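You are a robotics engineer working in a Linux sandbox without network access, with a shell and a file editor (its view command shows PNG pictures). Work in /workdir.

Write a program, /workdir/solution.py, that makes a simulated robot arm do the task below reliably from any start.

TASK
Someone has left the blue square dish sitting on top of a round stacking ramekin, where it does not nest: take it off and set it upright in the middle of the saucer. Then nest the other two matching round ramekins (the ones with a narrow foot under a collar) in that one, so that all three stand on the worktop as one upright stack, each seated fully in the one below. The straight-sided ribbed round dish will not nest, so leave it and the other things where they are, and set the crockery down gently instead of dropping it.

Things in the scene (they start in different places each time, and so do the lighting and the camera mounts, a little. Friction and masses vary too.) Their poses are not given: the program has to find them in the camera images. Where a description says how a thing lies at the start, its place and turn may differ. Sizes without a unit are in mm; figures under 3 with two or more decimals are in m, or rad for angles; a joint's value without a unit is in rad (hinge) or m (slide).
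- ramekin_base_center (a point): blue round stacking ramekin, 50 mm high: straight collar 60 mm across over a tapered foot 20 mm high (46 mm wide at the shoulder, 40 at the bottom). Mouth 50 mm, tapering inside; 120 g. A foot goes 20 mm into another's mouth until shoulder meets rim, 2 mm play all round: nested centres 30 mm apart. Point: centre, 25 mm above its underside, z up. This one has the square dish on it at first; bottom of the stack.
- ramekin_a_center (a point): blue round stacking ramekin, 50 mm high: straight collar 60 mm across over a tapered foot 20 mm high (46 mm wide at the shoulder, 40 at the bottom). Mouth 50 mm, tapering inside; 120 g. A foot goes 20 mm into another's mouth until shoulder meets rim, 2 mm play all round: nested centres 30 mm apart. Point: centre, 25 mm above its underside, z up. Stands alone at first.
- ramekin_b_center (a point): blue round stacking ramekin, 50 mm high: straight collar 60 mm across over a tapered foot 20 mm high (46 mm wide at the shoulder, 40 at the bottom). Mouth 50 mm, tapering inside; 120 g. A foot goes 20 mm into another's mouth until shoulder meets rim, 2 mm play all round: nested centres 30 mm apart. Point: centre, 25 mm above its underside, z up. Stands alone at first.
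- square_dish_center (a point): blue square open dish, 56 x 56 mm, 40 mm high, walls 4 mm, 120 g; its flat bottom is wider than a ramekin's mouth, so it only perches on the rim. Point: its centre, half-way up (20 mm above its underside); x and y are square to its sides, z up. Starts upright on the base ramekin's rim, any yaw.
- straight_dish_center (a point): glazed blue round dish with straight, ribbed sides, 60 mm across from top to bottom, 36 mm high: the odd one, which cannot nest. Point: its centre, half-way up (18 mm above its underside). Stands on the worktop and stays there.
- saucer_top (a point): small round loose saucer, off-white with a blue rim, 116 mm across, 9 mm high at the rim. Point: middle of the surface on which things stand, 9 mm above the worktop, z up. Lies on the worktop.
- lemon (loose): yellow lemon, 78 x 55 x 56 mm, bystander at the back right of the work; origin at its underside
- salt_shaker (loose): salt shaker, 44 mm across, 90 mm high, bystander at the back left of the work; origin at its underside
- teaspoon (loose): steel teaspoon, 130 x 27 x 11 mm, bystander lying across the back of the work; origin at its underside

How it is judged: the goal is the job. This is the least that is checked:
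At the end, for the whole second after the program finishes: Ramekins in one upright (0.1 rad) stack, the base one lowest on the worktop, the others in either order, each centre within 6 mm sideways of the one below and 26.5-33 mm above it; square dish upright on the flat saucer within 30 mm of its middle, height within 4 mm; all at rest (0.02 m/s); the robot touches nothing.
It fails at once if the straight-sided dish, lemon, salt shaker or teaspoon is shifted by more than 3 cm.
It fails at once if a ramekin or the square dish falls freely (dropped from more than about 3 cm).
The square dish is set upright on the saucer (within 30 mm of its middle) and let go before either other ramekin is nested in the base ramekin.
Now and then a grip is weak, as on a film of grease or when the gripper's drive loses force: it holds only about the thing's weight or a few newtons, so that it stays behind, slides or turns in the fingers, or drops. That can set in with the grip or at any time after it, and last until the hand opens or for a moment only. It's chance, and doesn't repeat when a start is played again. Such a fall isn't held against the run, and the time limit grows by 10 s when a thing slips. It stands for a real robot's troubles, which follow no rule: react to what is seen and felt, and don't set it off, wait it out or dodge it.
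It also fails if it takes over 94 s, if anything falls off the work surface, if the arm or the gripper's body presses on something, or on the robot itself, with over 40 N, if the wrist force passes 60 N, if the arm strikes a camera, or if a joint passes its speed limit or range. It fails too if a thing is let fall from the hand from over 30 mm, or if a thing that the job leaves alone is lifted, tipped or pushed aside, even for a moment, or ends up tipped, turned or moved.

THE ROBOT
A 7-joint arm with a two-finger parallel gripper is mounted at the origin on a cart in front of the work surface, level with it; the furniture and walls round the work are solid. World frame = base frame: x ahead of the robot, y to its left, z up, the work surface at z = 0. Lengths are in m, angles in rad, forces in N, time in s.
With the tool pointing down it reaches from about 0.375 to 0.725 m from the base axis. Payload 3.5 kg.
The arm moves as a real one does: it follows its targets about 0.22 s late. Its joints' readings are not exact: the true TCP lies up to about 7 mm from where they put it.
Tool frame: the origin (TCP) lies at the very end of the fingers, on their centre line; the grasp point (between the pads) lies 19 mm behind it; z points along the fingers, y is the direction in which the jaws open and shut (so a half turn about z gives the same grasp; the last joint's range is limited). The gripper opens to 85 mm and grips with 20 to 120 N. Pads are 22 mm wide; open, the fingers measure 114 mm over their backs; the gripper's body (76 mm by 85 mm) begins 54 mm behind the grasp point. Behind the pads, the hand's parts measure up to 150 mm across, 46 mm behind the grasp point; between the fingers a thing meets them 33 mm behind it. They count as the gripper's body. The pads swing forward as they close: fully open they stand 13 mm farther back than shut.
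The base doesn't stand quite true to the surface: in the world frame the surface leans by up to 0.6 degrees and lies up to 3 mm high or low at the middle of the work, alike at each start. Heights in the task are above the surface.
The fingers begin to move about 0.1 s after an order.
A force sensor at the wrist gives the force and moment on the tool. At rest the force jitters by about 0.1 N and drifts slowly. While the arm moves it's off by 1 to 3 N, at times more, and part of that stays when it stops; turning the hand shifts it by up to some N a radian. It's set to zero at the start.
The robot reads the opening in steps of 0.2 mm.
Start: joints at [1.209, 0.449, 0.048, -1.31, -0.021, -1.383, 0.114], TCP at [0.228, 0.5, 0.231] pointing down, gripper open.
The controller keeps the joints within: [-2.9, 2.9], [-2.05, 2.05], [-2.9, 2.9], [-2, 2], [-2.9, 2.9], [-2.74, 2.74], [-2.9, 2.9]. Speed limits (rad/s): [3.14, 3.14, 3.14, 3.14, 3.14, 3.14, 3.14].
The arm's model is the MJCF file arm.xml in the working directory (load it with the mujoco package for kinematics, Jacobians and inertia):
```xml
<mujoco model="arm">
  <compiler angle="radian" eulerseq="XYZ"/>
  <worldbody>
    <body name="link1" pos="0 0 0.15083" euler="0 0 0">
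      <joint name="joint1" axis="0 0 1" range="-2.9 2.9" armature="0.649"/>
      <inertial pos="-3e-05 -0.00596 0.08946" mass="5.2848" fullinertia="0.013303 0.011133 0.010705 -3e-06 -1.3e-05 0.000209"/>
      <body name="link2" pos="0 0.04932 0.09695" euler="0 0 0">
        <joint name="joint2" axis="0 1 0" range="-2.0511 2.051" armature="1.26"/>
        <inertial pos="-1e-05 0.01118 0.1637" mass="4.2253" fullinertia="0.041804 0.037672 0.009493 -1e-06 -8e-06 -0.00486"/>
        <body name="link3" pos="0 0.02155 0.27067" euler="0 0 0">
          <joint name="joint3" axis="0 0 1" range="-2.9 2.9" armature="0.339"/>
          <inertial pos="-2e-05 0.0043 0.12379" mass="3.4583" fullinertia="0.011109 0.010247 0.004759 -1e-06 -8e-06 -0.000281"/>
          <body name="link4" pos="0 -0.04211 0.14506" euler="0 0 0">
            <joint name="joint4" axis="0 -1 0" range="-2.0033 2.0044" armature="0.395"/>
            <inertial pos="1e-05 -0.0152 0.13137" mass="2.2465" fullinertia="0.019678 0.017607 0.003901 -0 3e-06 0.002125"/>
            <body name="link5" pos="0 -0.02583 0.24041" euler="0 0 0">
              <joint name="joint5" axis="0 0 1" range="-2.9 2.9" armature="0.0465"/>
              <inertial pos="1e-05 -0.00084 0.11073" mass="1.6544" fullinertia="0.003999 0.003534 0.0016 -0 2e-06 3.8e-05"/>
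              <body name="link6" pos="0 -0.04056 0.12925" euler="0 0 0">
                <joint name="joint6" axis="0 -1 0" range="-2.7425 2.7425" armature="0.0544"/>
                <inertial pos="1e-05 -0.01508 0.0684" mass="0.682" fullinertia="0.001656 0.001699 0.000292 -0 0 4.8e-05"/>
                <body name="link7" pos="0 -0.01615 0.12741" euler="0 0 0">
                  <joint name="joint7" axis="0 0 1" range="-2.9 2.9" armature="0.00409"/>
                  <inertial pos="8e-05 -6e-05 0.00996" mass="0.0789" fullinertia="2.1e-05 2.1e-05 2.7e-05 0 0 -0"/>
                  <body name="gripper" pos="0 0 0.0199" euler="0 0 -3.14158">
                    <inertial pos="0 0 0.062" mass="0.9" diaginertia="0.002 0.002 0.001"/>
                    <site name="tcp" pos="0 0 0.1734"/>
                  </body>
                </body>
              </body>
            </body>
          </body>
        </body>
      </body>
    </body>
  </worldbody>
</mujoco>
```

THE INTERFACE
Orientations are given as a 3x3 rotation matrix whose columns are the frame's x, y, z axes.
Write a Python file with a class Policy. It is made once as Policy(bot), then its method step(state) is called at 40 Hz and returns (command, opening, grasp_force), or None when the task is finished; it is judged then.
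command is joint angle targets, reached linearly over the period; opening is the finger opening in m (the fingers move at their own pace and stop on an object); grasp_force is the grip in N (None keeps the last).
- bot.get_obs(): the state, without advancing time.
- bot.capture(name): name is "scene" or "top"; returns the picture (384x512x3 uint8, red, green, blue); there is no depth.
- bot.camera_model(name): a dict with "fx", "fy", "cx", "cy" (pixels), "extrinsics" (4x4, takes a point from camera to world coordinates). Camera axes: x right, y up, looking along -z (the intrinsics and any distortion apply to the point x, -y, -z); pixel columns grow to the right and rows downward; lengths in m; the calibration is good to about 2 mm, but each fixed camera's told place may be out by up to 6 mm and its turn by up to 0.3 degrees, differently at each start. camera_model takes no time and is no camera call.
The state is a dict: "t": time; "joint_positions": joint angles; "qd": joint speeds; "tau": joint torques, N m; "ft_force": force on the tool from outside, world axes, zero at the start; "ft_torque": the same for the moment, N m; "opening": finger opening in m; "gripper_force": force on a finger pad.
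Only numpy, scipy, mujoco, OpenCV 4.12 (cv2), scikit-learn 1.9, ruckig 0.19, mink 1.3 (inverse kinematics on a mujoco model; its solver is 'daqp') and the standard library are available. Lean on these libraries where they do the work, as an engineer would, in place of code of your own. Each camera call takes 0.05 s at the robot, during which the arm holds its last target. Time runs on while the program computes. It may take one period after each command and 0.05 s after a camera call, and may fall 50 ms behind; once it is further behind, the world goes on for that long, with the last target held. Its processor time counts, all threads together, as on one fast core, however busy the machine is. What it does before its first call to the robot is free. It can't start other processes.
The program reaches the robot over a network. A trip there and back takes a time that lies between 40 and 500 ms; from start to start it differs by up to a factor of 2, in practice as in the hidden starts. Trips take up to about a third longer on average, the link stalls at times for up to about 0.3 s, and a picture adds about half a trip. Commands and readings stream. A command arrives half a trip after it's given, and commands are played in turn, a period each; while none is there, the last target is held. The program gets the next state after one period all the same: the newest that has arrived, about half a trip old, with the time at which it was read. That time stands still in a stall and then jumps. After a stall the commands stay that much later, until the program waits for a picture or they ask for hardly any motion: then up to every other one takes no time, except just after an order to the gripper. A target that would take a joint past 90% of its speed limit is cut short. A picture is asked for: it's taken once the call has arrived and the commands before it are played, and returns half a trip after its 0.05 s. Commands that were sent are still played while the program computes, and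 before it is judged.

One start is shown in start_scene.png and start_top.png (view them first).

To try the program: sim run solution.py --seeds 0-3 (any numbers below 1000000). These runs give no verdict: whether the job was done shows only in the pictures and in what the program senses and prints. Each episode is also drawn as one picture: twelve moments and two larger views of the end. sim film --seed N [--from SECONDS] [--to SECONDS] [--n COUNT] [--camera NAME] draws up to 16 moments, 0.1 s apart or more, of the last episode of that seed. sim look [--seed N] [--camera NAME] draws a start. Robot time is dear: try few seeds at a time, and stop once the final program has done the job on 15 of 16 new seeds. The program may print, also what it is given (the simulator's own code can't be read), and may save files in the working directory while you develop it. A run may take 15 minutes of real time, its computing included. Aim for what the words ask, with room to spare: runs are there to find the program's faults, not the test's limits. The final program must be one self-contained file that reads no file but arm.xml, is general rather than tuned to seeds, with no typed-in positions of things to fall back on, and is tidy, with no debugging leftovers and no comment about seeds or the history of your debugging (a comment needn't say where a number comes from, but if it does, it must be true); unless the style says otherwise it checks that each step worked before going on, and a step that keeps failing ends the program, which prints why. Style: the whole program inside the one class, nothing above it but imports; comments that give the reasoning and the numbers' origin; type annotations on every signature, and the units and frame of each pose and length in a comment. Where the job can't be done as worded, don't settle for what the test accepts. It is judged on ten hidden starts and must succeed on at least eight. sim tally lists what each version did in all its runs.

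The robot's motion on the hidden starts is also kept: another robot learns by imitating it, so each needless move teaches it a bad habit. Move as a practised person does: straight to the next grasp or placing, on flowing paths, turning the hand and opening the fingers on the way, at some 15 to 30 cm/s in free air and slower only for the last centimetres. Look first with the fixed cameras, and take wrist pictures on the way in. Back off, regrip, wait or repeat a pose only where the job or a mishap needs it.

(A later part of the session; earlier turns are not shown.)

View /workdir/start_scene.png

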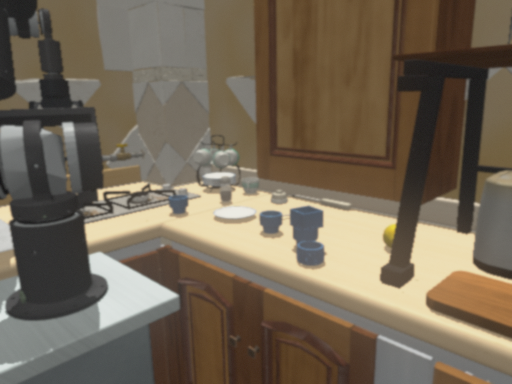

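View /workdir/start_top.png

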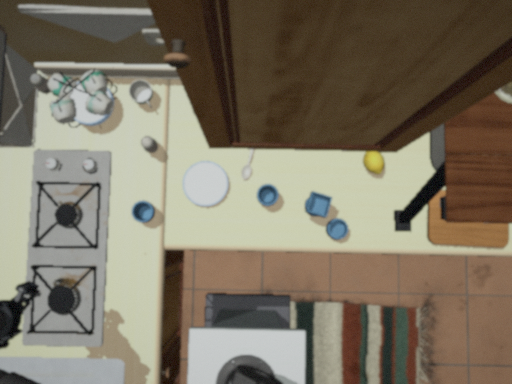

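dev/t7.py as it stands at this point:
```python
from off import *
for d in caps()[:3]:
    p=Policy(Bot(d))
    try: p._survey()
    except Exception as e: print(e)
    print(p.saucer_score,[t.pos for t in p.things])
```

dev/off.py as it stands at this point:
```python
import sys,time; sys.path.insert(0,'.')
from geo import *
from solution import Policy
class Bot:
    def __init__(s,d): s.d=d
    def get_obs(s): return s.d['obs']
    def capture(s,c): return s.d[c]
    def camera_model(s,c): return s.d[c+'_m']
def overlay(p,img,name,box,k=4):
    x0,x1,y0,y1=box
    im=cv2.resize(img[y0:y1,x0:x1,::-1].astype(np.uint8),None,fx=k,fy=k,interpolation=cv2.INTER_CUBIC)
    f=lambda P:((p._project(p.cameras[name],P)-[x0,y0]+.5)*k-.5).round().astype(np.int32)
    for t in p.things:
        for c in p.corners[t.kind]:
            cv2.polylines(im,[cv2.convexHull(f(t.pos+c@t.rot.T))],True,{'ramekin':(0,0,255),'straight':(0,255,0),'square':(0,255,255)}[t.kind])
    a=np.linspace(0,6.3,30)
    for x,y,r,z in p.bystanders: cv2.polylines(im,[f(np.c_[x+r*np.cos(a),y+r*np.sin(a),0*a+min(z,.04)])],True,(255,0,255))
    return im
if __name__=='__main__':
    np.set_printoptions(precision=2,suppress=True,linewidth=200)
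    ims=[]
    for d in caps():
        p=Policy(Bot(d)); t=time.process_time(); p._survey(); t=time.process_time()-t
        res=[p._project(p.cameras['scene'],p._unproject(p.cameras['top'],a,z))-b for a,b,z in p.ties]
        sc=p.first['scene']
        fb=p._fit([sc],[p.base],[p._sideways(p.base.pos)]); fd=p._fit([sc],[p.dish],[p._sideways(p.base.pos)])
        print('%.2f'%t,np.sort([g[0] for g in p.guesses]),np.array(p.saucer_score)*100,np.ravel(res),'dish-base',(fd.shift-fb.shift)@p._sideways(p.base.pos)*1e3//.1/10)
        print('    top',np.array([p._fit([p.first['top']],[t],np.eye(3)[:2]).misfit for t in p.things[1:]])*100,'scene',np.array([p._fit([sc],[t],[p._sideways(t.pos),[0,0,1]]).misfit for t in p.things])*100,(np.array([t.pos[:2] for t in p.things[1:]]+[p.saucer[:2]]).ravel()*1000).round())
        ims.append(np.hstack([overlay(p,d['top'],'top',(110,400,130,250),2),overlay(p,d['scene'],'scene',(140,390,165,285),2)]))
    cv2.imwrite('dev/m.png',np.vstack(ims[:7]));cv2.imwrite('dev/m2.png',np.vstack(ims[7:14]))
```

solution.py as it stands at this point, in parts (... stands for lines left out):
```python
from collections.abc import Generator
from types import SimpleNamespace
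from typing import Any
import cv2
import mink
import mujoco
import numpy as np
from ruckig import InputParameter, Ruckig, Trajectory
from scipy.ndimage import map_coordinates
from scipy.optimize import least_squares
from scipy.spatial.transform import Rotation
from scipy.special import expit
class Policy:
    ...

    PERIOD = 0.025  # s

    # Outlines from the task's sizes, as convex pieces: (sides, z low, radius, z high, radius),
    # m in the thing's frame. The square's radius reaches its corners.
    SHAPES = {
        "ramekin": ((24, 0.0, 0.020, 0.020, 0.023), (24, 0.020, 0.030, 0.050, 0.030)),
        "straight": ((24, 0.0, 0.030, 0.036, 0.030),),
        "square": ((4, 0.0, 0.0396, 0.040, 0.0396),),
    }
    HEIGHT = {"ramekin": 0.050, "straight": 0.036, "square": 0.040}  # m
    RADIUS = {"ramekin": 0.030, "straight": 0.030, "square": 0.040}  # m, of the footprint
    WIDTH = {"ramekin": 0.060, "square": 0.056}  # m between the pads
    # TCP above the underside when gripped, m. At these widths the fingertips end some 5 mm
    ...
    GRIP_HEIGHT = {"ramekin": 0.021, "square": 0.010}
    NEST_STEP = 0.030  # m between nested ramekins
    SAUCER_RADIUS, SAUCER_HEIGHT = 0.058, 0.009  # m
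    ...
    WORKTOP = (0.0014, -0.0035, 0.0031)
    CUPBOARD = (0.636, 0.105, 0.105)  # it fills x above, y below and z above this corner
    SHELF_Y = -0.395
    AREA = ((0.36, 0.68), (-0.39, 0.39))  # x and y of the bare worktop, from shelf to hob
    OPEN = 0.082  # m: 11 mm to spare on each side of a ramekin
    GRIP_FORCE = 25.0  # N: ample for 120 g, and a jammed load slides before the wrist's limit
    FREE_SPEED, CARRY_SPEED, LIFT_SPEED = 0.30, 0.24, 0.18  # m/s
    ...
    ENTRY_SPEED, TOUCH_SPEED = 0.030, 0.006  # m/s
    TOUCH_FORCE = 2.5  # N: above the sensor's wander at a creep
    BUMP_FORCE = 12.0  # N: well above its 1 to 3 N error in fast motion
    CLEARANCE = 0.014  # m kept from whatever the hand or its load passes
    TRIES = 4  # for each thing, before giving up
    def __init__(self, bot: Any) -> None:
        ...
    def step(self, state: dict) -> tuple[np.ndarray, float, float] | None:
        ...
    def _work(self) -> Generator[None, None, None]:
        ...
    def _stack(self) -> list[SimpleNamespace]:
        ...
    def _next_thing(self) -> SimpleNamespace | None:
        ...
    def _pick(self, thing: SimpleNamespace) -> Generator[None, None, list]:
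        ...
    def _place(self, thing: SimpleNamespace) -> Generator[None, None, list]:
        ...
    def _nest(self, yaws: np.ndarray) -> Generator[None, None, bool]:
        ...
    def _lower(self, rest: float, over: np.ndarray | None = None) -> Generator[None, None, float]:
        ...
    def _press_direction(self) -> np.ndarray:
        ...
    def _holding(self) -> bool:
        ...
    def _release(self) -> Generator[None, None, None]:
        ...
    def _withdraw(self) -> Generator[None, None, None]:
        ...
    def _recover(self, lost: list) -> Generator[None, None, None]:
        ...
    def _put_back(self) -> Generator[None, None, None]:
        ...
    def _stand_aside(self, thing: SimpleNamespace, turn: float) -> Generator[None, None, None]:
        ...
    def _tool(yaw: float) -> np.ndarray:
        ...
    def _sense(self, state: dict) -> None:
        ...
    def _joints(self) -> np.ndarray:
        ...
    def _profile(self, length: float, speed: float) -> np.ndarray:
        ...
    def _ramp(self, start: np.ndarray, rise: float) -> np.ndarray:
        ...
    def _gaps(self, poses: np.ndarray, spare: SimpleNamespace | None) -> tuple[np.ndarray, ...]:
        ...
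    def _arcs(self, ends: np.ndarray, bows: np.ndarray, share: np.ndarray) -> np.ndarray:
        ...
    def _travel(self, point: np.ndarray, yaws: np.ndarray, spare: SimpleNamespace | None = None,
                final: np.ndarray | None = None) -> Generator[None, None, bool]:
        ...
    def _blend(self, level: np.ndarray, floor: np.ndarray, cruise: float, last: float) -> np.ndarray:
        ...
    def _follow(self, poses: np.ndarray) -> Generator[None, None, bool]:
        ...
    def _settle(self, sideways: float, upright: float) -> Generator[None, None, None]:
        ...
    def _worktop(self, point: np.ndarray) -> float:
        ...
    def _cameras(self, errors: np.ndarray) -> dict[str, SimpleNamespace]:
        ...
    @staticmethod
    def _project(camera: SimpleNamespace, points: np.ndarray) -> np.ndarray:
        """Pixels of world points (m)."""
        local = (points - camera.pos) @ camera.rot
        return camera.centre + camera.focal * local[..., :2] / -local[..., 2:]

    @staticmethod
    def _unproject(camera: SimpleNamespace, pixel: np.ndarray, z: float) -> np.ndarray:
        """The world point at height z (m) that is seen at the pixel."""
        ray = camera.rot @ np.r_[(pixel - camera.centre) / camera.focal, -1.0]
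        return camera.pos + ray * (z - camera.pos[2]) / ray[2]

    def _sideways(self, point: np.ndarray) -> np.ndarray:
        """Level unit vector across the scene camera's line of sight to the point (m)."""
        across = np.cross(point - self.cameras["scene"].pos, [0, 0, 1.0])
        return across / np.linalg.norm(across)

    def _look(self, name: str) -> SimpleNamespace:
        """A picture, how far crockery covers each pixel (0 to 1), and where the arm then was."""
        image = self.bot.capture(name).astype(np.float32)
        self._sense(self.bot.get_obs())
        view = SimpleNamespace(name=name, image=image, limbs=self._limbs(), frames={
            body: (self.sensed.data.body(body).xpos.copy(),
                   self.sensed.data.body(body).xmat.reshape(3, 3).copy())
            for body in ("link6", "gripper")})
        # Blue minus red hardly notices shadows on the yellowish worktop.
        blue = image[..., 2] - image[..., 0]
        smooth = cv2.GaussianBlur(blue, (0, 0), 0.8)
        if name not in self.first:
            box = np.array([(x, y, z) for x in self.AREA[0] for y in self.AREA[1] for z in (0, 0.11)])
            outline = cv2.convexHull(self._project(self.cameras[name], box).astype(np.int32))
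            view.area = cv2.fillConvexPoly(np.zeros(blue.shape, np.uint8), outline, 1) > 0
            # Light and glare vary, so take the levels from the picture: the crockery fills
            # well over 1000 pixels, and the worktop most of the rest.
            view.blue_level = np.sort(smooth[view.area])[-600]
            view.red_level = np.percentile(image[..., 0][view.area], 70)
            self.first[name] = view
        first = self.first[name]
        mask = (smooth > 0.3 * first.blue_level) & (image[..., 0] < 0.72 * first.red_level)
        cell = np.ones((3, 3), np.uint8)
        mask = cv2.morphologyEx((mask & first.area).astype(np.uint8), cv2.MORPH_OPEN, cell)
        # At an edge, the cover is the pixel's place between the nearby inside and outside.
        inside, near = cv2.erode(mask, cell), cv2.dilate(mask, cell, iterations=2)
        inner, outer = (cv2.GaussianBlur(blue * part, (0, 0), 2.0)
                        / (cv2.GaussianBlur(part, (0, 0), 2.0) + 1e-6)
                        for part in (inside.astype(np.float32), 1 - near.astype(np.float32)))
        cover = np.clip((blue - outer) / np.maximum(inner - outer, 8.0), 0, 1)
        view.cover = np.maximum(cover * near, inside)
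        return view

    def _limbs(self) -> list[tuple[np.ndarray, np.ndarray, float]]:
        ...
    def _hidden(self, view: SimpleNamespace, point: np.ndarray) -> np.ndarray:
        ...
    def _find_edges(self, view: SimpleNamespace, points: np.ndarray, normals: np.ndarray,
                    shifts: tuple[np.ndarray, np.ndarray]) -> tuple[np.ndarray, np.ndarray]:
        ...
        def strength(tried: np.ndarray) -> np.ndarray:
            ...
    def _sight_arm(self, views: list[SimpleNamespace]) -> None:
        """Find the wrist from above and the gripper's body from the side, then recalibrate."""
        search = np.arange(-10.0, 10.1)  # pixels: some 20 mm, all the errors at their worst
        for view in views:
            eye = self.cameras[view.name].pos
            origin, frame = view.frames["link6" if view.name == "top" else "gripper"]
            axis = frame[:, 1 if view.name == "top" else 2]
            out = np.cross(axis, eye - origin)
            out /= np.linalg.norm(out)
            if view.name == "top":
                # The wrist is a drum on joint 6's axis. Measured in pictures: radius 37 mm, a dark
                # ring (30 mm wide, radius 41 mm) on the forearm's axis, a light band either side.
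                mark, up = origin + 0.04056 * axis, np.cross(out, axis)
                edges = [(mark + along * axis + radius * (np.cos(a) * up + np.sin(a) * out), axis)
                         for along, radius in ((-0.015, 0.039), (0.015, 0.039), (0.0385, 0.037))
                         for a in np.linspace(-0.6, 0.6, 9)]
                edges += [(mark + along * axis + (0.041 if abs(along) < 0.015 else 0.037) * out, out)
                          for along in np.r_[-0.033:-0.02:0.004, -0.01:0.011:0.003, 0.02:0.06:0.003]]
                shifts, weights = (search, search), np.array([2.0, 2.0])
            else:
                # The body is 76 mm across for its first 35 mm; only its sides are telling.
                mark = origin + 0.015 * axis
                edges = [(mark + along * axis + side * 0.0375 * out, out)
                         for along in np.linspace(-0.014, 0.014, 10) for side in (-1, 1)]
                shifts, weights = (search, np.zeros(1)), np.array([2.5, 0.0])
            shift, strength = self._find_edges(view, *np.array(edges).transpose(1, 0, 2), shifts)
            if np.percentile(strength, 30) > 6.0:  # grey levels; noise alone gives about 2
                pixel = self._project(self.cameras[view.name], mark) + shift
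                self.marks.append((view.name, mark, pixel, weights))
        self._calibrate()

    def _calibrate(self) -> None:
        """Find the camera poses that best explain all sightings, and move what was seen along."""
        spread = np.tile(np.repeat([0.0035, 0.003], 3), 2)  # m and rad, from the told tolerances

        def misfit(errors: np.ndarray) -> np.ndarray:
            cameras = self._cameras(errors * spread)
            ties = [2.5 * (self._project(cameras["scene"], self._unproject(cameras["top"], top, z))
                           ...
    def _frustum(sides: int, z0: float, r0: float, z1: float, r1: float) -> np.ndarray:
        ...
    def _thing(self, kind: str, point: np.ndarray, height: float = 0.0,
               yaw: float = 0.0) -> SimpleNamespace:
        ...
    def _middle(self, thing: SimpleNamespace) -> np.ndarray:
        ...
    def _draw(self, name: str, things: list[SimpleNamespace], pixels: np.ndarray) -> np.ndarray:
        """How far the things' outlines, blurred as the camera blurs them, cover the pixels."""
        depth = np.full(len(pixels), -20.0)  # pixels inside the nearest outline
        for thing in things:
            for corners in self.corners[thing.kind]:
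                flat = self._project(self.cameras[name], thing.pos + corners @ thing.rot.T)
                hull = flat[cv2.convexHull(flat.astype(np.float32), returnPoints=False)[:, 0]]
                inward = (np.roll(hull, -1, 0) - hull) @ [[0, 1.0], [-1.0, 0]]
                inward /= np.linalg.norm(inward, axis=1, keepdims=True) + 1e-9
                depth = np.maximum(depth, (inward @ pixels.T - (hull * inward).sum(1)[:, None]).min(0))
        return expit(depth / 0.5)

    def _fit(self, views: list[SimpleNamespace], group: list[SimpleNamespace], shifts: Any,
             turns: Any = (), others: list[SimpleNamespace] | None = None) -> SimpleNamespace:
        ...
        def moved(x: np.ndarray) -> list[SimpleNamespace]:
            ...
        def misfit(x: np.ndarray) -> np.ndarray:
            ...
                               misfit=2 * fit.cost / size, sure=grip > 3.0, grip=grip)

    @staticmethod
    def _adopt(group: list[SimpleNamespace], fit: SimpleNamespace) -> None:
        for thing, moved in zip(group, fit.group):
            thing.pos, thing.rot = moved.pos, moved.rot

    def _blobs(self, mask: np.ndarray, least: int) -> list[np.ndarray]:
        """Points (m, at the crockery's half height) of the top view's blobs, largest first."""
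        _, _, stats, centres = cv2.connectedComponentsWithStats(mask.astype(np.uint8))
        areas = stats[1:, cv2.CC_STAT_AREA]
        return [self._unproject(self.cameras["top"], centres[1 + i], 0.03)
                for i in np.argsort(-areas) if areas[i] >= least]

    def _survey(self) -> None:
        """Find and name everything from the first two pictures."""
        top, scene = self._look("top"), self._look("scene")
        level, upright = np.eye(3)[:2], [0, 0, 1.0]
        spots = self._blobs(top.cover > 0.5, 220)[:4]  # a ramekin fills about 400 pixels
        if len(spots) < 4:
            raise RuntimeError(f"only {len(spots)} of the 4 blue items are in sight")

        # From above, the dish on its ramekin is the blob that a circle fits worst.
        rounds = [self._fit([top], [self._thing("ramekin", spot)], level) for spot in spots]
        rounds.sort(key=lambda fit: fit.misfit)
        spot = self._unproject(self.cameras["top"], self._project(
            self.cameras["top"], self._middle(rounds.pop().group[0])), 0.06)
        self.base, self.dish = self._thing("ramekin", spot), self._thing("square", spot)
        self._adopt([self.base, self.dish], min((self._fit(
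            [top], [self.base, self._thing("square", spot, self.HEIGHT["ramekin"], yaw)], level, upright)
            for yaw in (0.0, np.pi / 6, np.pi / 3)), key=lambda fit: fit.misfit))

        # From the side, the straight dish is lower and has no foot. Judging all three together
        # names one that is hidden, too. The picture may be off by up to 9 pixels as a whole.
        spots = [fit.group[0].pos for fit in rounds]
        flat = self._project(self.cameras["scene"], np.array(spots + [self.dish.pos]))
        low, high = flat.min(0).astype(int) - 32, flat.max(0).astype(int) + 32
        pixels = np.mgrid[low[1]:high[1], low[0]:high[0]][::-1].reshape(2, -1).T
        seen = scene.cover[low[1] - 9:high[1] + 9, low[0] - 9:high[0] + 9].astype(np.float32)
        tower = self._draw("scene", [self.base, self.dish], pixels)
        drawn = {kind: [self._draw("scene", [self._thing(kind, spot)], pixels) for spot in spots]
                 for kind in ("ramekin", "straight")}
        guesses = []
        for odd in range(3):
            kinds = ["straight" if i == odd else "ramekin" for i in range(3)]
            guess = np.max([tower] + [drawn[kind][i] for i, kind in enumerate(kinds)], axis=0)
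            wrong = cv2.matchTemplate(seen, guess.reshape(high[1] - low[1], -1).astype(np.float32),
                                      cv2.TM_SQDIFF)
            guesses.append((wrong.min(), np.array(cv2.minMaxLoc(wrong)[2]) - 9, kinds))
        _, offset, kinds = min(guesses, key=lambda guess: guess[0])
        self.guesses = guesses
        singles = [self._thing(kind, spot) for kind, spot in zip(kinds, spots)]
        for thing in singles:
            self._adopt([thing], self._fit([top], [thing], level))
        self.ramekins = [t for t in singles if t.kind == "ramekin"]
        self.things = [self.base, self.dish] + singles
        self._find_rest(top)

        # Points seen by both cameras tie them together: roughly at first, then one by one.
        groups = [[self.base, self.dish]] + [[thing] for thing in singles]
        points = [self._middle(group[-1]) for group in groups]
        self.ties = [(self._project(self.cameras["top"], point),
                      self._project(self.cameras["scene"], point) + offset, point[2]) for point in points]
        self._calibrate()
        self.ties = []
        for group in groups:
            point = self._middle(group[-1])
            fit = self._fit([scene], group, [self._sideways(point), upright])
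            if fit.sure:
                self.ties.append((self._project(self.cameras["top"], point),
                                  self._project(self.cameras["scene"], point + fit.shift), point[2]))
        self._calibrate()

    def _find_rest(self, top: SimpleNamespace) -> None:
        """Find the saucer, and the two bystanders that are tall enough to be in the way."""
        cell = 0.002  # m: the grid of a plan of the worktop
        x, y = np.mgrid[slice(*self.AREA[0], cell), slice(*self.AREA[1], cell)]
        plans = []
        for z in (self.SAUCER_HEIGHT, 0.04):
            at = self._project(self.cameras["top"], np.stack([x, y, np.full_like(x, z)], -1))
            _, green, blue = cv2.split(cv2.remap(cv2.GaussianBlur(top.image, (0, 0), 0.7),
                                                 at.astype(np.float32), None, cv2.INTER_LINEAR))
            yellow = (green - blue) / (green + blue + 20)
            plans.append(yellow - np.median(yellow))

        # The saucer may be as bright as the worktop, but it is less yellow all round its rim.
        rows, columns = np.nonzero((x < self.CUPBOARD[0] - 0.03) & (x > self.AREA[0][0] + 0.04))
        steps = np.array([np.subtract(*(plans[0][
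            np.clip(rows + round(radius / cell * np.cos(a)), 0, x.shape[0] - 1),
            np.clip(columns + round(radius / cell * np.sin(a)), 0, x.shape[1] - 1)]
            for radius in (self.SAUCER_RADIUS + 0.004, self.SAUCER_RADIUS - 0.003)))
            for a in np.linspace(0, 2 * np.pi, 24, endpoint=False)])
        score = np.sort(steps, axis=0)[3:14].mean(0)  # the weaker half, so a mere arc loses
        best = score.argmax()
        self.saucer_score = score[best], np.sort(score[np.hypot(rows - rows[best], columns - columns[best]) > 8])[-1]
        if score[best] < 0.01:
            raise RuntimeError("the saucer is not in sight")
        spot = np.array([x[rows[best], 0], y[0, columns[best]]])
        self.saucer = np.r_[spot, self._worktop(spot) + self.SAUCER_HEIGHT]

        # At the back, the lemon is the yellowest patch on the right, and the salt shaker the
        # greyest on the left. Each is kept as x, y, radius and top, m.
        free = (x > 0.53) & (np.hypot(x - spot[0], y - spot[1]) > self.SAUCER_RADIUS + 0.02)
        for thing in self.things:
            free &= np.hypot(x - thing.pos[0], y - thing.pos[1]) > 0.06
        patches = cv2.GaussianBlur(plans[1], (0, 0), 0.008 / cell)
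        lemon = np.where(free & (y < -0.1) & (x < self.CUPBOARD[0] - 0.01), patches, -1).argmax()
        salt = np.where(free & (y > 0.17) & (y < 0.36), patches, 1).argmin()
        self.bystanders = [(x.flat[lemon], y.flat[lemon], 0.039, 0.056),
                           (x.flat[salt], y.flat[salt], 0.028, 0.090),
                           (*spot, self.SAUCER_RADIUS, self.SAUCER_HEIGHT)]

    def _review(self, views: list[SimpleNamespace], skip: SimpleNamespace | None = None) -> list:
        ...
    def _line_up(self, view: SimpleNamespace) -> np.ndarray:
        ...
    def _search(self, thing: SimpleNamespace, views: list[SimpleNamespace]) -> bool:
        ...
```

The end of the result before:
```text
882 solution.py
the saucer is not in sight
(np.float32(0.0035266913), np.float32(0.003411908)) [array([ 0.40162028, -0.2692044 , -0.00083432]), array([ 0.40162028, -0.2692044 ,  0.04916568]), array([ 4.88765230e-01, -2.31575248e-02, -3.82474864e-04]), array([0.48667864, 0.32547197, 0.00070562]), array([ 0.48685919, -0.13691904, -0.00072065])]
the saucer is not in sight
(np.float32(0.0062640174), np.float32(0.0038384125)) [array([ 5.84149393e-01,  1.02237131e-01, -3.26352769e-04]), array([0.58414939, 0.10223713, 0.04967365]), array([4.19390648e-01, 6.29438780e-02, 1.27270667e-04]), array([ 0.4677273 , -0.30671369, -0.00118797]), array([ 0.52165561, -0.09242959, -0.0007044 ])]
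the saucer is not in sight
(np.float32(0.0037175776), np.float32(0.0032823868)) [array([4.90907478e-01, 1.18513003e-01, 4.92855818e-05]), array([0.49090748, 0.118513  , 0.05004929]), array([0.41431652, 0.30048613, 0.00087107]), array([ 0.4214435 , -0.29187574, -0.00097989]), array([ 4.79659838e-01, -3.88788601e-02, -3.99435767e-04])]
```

```bash
cd /workdir; sed -i 's/(self.SAUCER_RADIUS + 0.004, self.SAUCER_RADIUS - 0.003)/(self.SAUCER_RADIUS + 0.009, self.SAUCER_RADIUS)/' solution.py; export OMP_NUM_THREADS=1 OPENBLAS_NUM_THREADS=1; python dev/off.py
```

```text
0.16 [104.75 308.85 343.28] [4.3  0.22] [ 0.4  -0.15 -0.01 -0.12  0.21  0.35 -1.08  0.02] dish-base -0.8
    top [3.23 1.18 2.84 5.04] scene [2.27 1.44 2.44 2.17 2.63] [ 403. -277.  491.  -31.  489.  318.  489. -145.  566.  149.]
0.13 [ 75.26 323.11 393.28] [3.91 0.64] [-0.02  0.36  0.12 -0.   -0.04 -0.14 -0.05 -0.08] dish-base 1.3
    top [3.27 0.8  3.18 5.14] scene [2.35 1.78 2.58 2.05 5.04] [ 582.   99.  417.   60.  465. -310.  519.  -95.  456.  253.]
0.12 [ 836.65  975.45 1007.66] [4.14 0.22] [ 0.15 -6.09 -0.4   0.87 -0.01 -0.57  0.26  4.16] dish-base -0.7
    top [22.73  2.41  2.44  4.22] scene [76.03 33.4  10.03  3.17 27.39] [ 489.  122.  413.  305.  418. -288.  477.  -35.  525. -180.]
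0.13 [1349.47 1382.59 1458.66] [3.45 0.34] [-1.55 -5.67 -0.51 -0.71  0.73  1.97  2.27  4.63] dish-base -3.0
    top [25.38  2.79  3.22  5.17] scene [65.28 34.06  4.71  6.96 17.69] [ 477. -267.  449.   52.  565.  137.  509.  -98.  498.  267.]
0.13 [750.68 765.09 809.96] [3.62 0.41] [ 0.08 -5.73  0.83  2.66 -0.47 -0.97 -0.22  2.28] dish-base -0.4
    top [23.32  2.42  2.79  5.48] scene [69.52 31.54 10.69  4.13 33.12] [ 516.  178.  553. -147.  515. -281.  393.  300.  427.   21.]
0.14 [ 58.13 196.   210.89] [4.17 0.32] [ 0.09  0.27  0.03 -0.35 -0.08 -0.3   0.01  0.41] dish-base 1.4
    top [2.72 0.78 0.98 6.31] scene [3.36 2.68 3.06 4.02 2.59] [ 546. -100.  477.   -0.  495.  112.  449.  317.  466. -283.]
0.15 [ 90.01 274.69 332.37] [2.8  0.57] [-0.3  -0.02  0.16  0.03  0.15  0.04 -0.02  0.01] dish-base -2.8
    top [3.3  0.94 1.27 5.94] scene [3.61 3.49 3.16 2.32 5.06] [ 477.  303.  521. -101.  453.  192.  493.   30.  464. -314.]
0.13 [568.18 659.65 749.07] [4.54 0.48] [-1.45 -2.75  0.31  0.11  0.4   1.96] dish-base 4.0
    top [20.98  3.12  2.91  6.39] scene [41.55 33.95  3.88 49.44 31.7 ] [ 429.   42.  441. -287.  538.  140.  417.  317.  548. -134.]
0.15 [ 971.16 1008.69 1183.36] [4.67 0.33] [ 0.51 -3.92 -0.18 -1.95 -0.59  1.79  0.22  1.82] dish-base 2.0
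    top [24.29  1.6   2.02  6.8 ] scene [70.88 25.33  6.91  9.19 44.41] [ 482.  309.  470.   15.  568.  146.  446. -247.  517. -140.]
0.13 [586.37 657.79 736.33] [4.63 0.29] [-0.16 -3.74  0.41 -0.14  0.19  3.41 -0.31  0.09] dish-base 0.2
    top [21.76  1.03  1.71  6.97] scene [62.62 19.72  4.76 22.27  9.86] [ 518.  174.  467.   33.  561. -149.  438. -249.  450.  307.]
0.16 [699.38 708.75 733.31] [4.06 0.28] [ 1.03 -4.15 -0.04 -0.44 -2.93  0.71  0.17  3.16] dish-base 3.0
    top [25.13  2.33  3.01  5.46] scene [77.88 26.    2.99 22.62 20.24] [ 401.  313.  504. -243.  518.  175.  440.   49.  497. -119.]
0.15 [ 60.02 219.88 265.09] [4.11 0.28] [-0.01  0.12 -0.29  0.14 -0.07 -0.09  0.41 -0.26] dish-base -0.4
    top [2.43 1.09 2.58 5.7 ] scene [2.37 2.25 2.34 2.52 3.18] [ 453.  -87.  416.   67.  406.  319.  548.  142.  470. -266.]
0.14 [1279.45 1300.18 1479.11] [4.72 0.45] [-2.92 -7.72  0.16 -1.56  0.06  1.78  0.61  2.69] dish-base -6.4
    top [21.48  1.72  2.35  4.93] scene [76.21 36.17  5.1   8.26 31.68] [ 511. -119.  434.   80.  531.  205.  463. -263.  456.  308.]
0.15 [ 70.47 274.15 319.86] [4.04 0.4 ] [ 0.1   0.04  0.04 -0.09  0.12  0.06 -0.21  0.01] dish-base 1.6
    top [5.32 0.91 1.99 4.02] scene [2.67 2.81 2.75 2.93 4.8 ] [ 413.  287.  545. -119.  570.  196.  448.  -15.  438. -260.]
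```

```bash
cd /workdir; cat > dev/t7.py <<'E'
from off import *
rows=[]
for i in (1,5,11,13):
    d=caps()[i]
    p=Policy(Bot(d)); p._survey(); 
    for n in ('top','scene'):
        v=p.first[n]; r=[]
        for t in p.things[1:]:
            c=p._project(p.cameras[n],p._middle(t)).round().astype(int); px=np.mgrid[c[1]-20:c[1]+20,c[0]-20:c[0]+20][::-1].reshape(2,-1).T
            cov=v.cover[px[:,1],px[:,0]].reshape(40,40); dr=p._draw(n,p.things,px).reshape(40,40)
            r+=[v.image[px[:,1],px[:,0],::-1].reshape(40,40,3),255*np.dstack([cov,cov,dr])]
        rows.append(np.hstack(r))
cv2.imwrite('dev/m.png',cv2.resize(np.vstack(rows).astype(np.uint8),None,fx=4,fy=4,interpolation=0))
E
python dev/t7.py
```

View /workdir/dev/m.png

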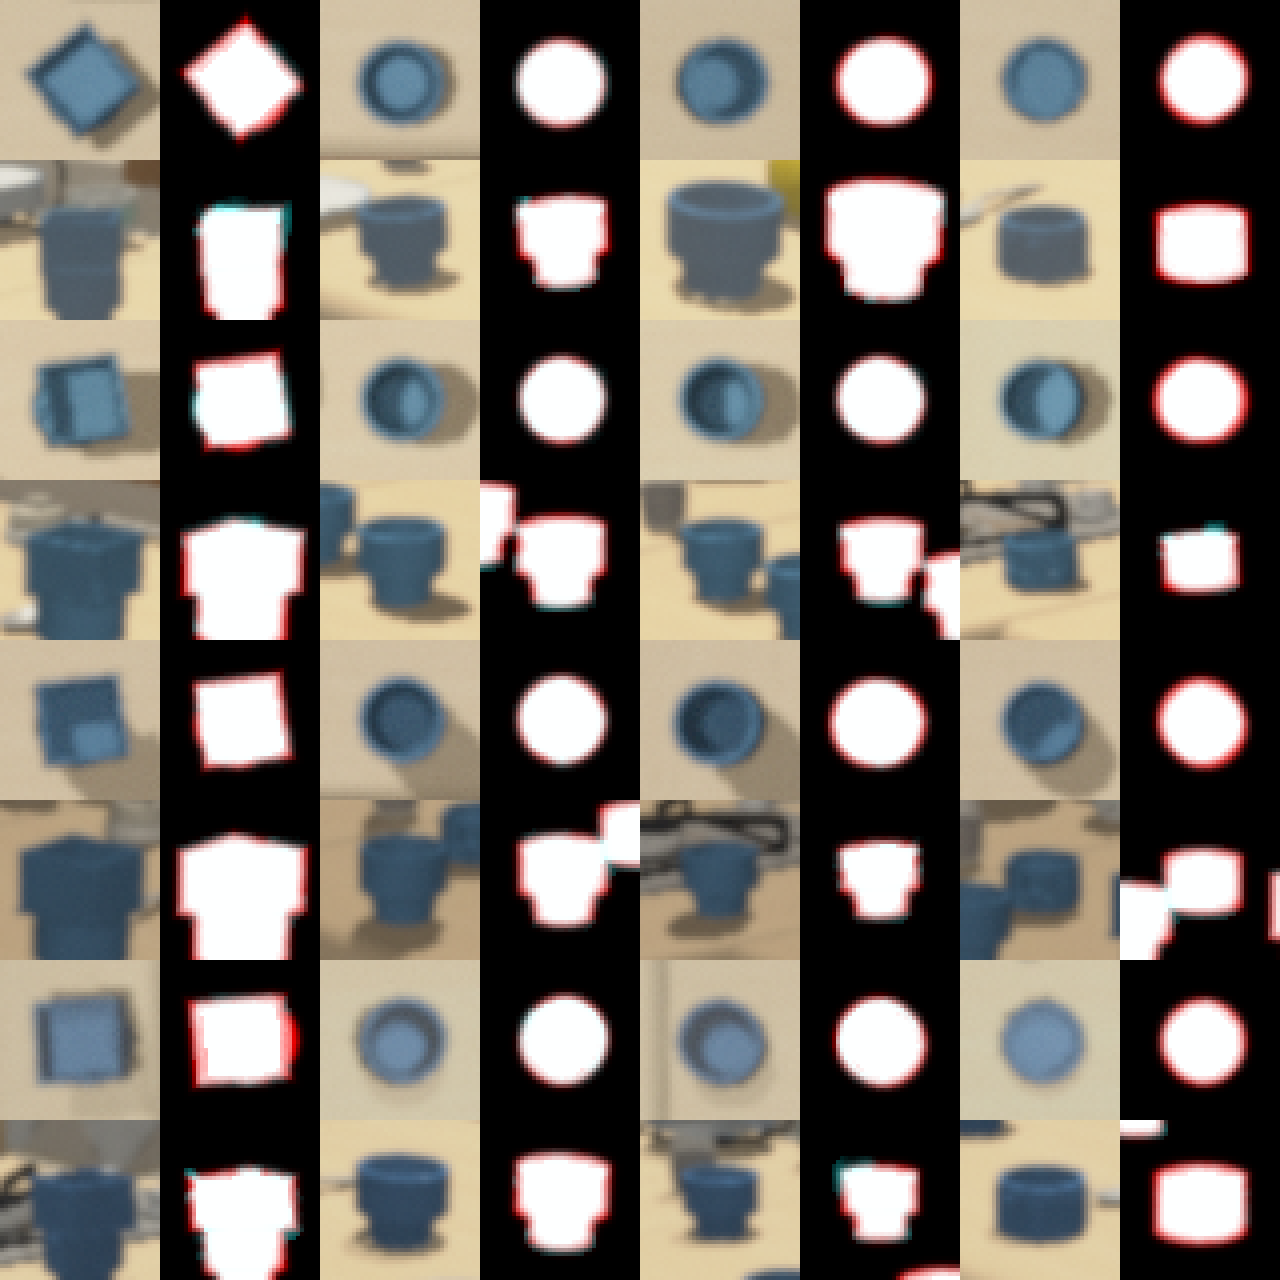

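```bash
cd /workdir; python - <<'E'
s=open('solution.py').read()
def rep(a,b,new):
    global s
    i=s.index(a); j=s.index(b,i); s=s[:i]+new+s[j:]
rep('    def _blobs','    def _survey','''    def _blobs(self, mask: np.ndarray, least: int) -> list[SimpleNamespace]:
        """The top view's blobs of at least so many pixels, largest first: each one's middle (m),
        how square it is (0 for a disc, 0.43 for a square) and the yaw of its sides (rad)."""
        _, labels, stats, _ = cv2.connectedComponentsWithStats(mask.astype(np.uint8))
        blobs = []
        for label in 1 + np.argsort(-stats[1:, cv2.CC_STAT_AREA]):
            if stats[label, cv2.CC_STAT_AREA] >= least:
                pixels = np.argwhere(labels == label)[:, ::-1]
                points = self._unproject(self.cameras["top"], pixels, 0.035)
                spokes = (points - points.mean(0)) @ [1, 1j, 0]
                corners = (spokes ** 4).sum() / (np.abs(spokes) ** 4).sum()
                blobs.append(SimpleNamespace(pos=points.mean(0), square=abs(corners),
                                             yaw=np.angle(-corners) / 4))
        return blobs

''')
rep('    def _unproject','    def _sideways','''    def _unproject(camera: SimpleNamespace, pixels: np.ndarray, z: float) -> np.ndarray:
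        """The world points at height z (m) that are seen at the pixels."""
        rays = (pixels - camera.centre) / camera.focal @ camera.rot[:, :2].T - camera.rot[:, 2]
        return camera.pos + rays * (z - camera.pos[2]) / rays[..., 2:]

''')
rep('        spots = self._blobs(top','        # From the side, the straight','''        blobs = self._blobs(top.cover > 0.5, 220)[:4]  # a ramekin fills about 400 pixels
        if len(blobs) < 4:
            raise RuntimeError(f"only {len(blobs)} of the 4 blue items are in sight")
        *rounds, square = sorted(blobs, key=lambda blob: blob.square)
        self.blobs = blobs
        self.base = self._thing("ramekin", square.pos)
        self.dish = self._thing("square", square.pos, self.HEIGHT["ramekin"], square.yaw)
        self._adopt([self.base, self.dish], self._fit([top], [self.base, self.dish], level, upright))

''')
s=s.replace("spots = [fit.group[0].pos for fit in rounds]","spots = [blob.pos for blob in rounds]")
s=s.replace('''        self._calibrate()
        self.ties = []
''','''        self._calibrate()
        # The dish need not sit centrally: the side view shows by how much it is off.
        across = self._sideways(self.base.pos)
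        under, over = (self._fit([scene], [t], [across, upright]) for t in (self.base, self.dish))
        if under.sure and over.sure:
            self.base.pos += across * ((under.shift - over.shift) @ across)
        self._adopt([self.dish], self._fit([top], [self.dish], level, upright))
        self.ties = []
''')
s=s.replace('''        inside, near = cv2.erode''','''        if name == "top":  # here the ground is all light, and the crockery's sides are dark
            blue -= 0.3 * image[..., 0]
        inside, near = cv2.erode''')
s=s.replace("return expit(depth / 0.5)","return expit((depth - 0.25) / 0.5)  # it looks 0.25 pixels smaller than it is")
s=s.replace('"straight": ((24, 0.0, 0.030, 0.036, 0.030),),','"straight": ((24, 0.0, 0.029, 0.036, 0.029),),  # half-way out its ribs')
open('solution.py','w').write(s)
E
sed -i "s/print('%.2f'%t,/print('%.2f'%t,np.sort([b.square for b in p.blobs])[2:],/" dev/off.py; export OMP_NUM_THREADS=1 OPENBLAS_NUM_THREADS=1; python dev/off.py
```

View /workdir/dev/m.png

View /workdir/dev/m2.png

```text
0.12 [0.05 0.24] [ 78.79 288.24 321.02] [4.3  0.22] [ 0.18 -0.12 -0.39 -0.03  0.18  0.35 -0.07 -0.1 ] dish-base -0.2
    top [1.6  0.69 1.28 0.53] scene [1.45 0.86 1.43 1.31 1.28] [ 403. -277.  489. -145.  488.  317.  490.  -31.  566.  148.]
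0.12 [0.04 0.33] [ 49.7  299.82 373.67] [3.91 0.64] [-0.16  0.39 -0.07 -0.12  0.01 -0.1   0.22 -0.01] dish-base -0.1
    top [1.83 1.45 0.83 0.53] scene [1.43 1.23 1.14 1.57 1.5 ] [ 581.   98.  465. -310.  519.  -96.  416.   59.  455.  253.]
0.11 [0.05 0.33] [ 90.38 243.73 426.49] [4.14 0.22] [-0.03  0.03  0.04 -0.17  0.1   0.1  -0.08 -0.02] dish-base 0.4
    top [2.15 0.87 0.86 2.05] scene [2.29 2.34 2.07 1.87 3.16] [ 477.  -33.  413.  301.  420. -286.  493.  128.  527. -179.]
0.11 [0.03 0.34] [104.13 334.51 357.64] [3.45 0.34] [-0.12  0.17 -0.14  0.06 -0.15  0.11  0.57 -0.37] dish-base 0.9
    top [2.18 1.43 2.8  1.75] scene [2.66 2.32 2.45 1.94 2.29] [ 512.  -86.  455.   61.  485. -265.  569.  144.  504.  276.]
0.12 [0.02 0.32] [ 69.66 271.27 333.99] [3.62 0.41] [ 0.18 -0.01 -0.07  0.04 -0.05  0.13 -0.03 -0.13] dish-base -0.4
    top [3.69 1.79 1.2  1.09] scene [1.7  2.03 3.5  2.99 3.54] [ 390.  290.  518.  182.  513. -283.  549. -147.  425.   18.]
0.12 [0.05 0.26] [ 35.26 172.86 186.15] [4.17 0.32] [-0.09  0.29  0.13 -0.34  0.01  0.39  0.02 -0.3 ] dish-base 0.0
    top [1.8  0.42 1.57 0.48] scene [2.25 1.55 1.82 0.98 2.32] [ 544. -102.  476.   -2.  447.  315.  494.  110.  465. -285.]
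0.12 [0.03 0.22] [ 53.52 244.93 297.82] [2.8  0.57] [-0.19  0.05  0.13  0.03 -0.04 -0.01  0.11  0.  ] dish-base -2.5
    top [1.32 0.23 0.83 0.46] scene [2.23 2.11 1.82 1.68 1.55] [ 476.  301.  520. -102.  493.   29.  452.  191.  464. -315.]
0.12 [0.03 0.25] [ 74.22 197.12 387.26] [4.54 0.48] [ 0.06  0.01 -0.32  0.18  0.23 -0.44  0.03  0.18] dish-base -0.5
    top [1.69 0.86 1.36 1.39] scene [1.66 1.44 1.91 2.46 2.69] [ 416.  308.  430.   42.  534.  137.  440. -288.  548. -135.]
0.12 [0.03 0.27] [ 69.38 173.37 183.95] [4.67 0.33] [ 0.02 -0.17 -0.13 -0.49  0.15  0.18 -0.05  0.47] dish-base 0.7
    top [1.35 0.92 0.56 2.31] scene [2.29 2.03 3.19 3.   2.88] [ 437. -250.  559.  135.  463.    6.  478.  309.  510. -149.]
0.11 [0.04 0.36] [ 83.06 161.16 266.92] [4.63 0.29] [-0.13 -0.04  0.1   0.27  0.13 -0.13] dish-base 0.6
    top [1.38 0.66 1.34 0.35] scene [2.21 2.5  3.17 3.96 3.44] [ 430. -249.  553. -153.  516.  173.  461.   27.  445.  301.]
0.12 [0.06 0.32] [ 42.17 130.89 277.21] [4.06 0.28] [ 0.25 -0.16 -0.19 -0.01 -0.06  0.32] dish-base -0.5
    top [1.01 0.94 1.34 2.88] scene [1.45 1.13 1.51 1.24 1.22] [ 440.   48.  505. -242.  519.  174.  402.  324.  498. -119.]
0.13 [0.04 0.35] [ 31.91 191.81 233.9 ] [4.11 0.28] [ 0.01  0.1  -0.23  0.12 -0.01 -0.08  0.23 -0.21] dish-base 0.5
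    top [1.01 0.57 1.32 1.3 ] scene [1.4  1.21 1.19 1.33 1.19] [ 452.  -87.  415.   66.  405.  318.  548.  141.  470. -266.]
0.12 [0.03 0.25] [ 63.56 256.2  256.99] [4.72 0.45] [-0.17 -0.13 -0.04 -0.21  0.12  0.12  0.08  0.19] dish-base 0.8
    top [2.3  1.01 0.64 1.26] scene [2.46 2.75 3.85 2.94 6.16] [ 457. -267.  523.  192.  428.   70.  509. -132.  450.  298.]
0.10 [0.03 0.29] [ 40.44 249.44 292.94] [4.04 0.4 ] [ 0.06  0.06 -0.02 -0.08  0.18  0.08 -0.15 -0.02] dish-base -1.0
    top [2.58 0.34 0.75 0.3 ] scene [1.73 1.74 1.57 2.04 1.56] [ 413.  285.  545. -119.  569.  195.  448.  -15.  438. -260.]
```

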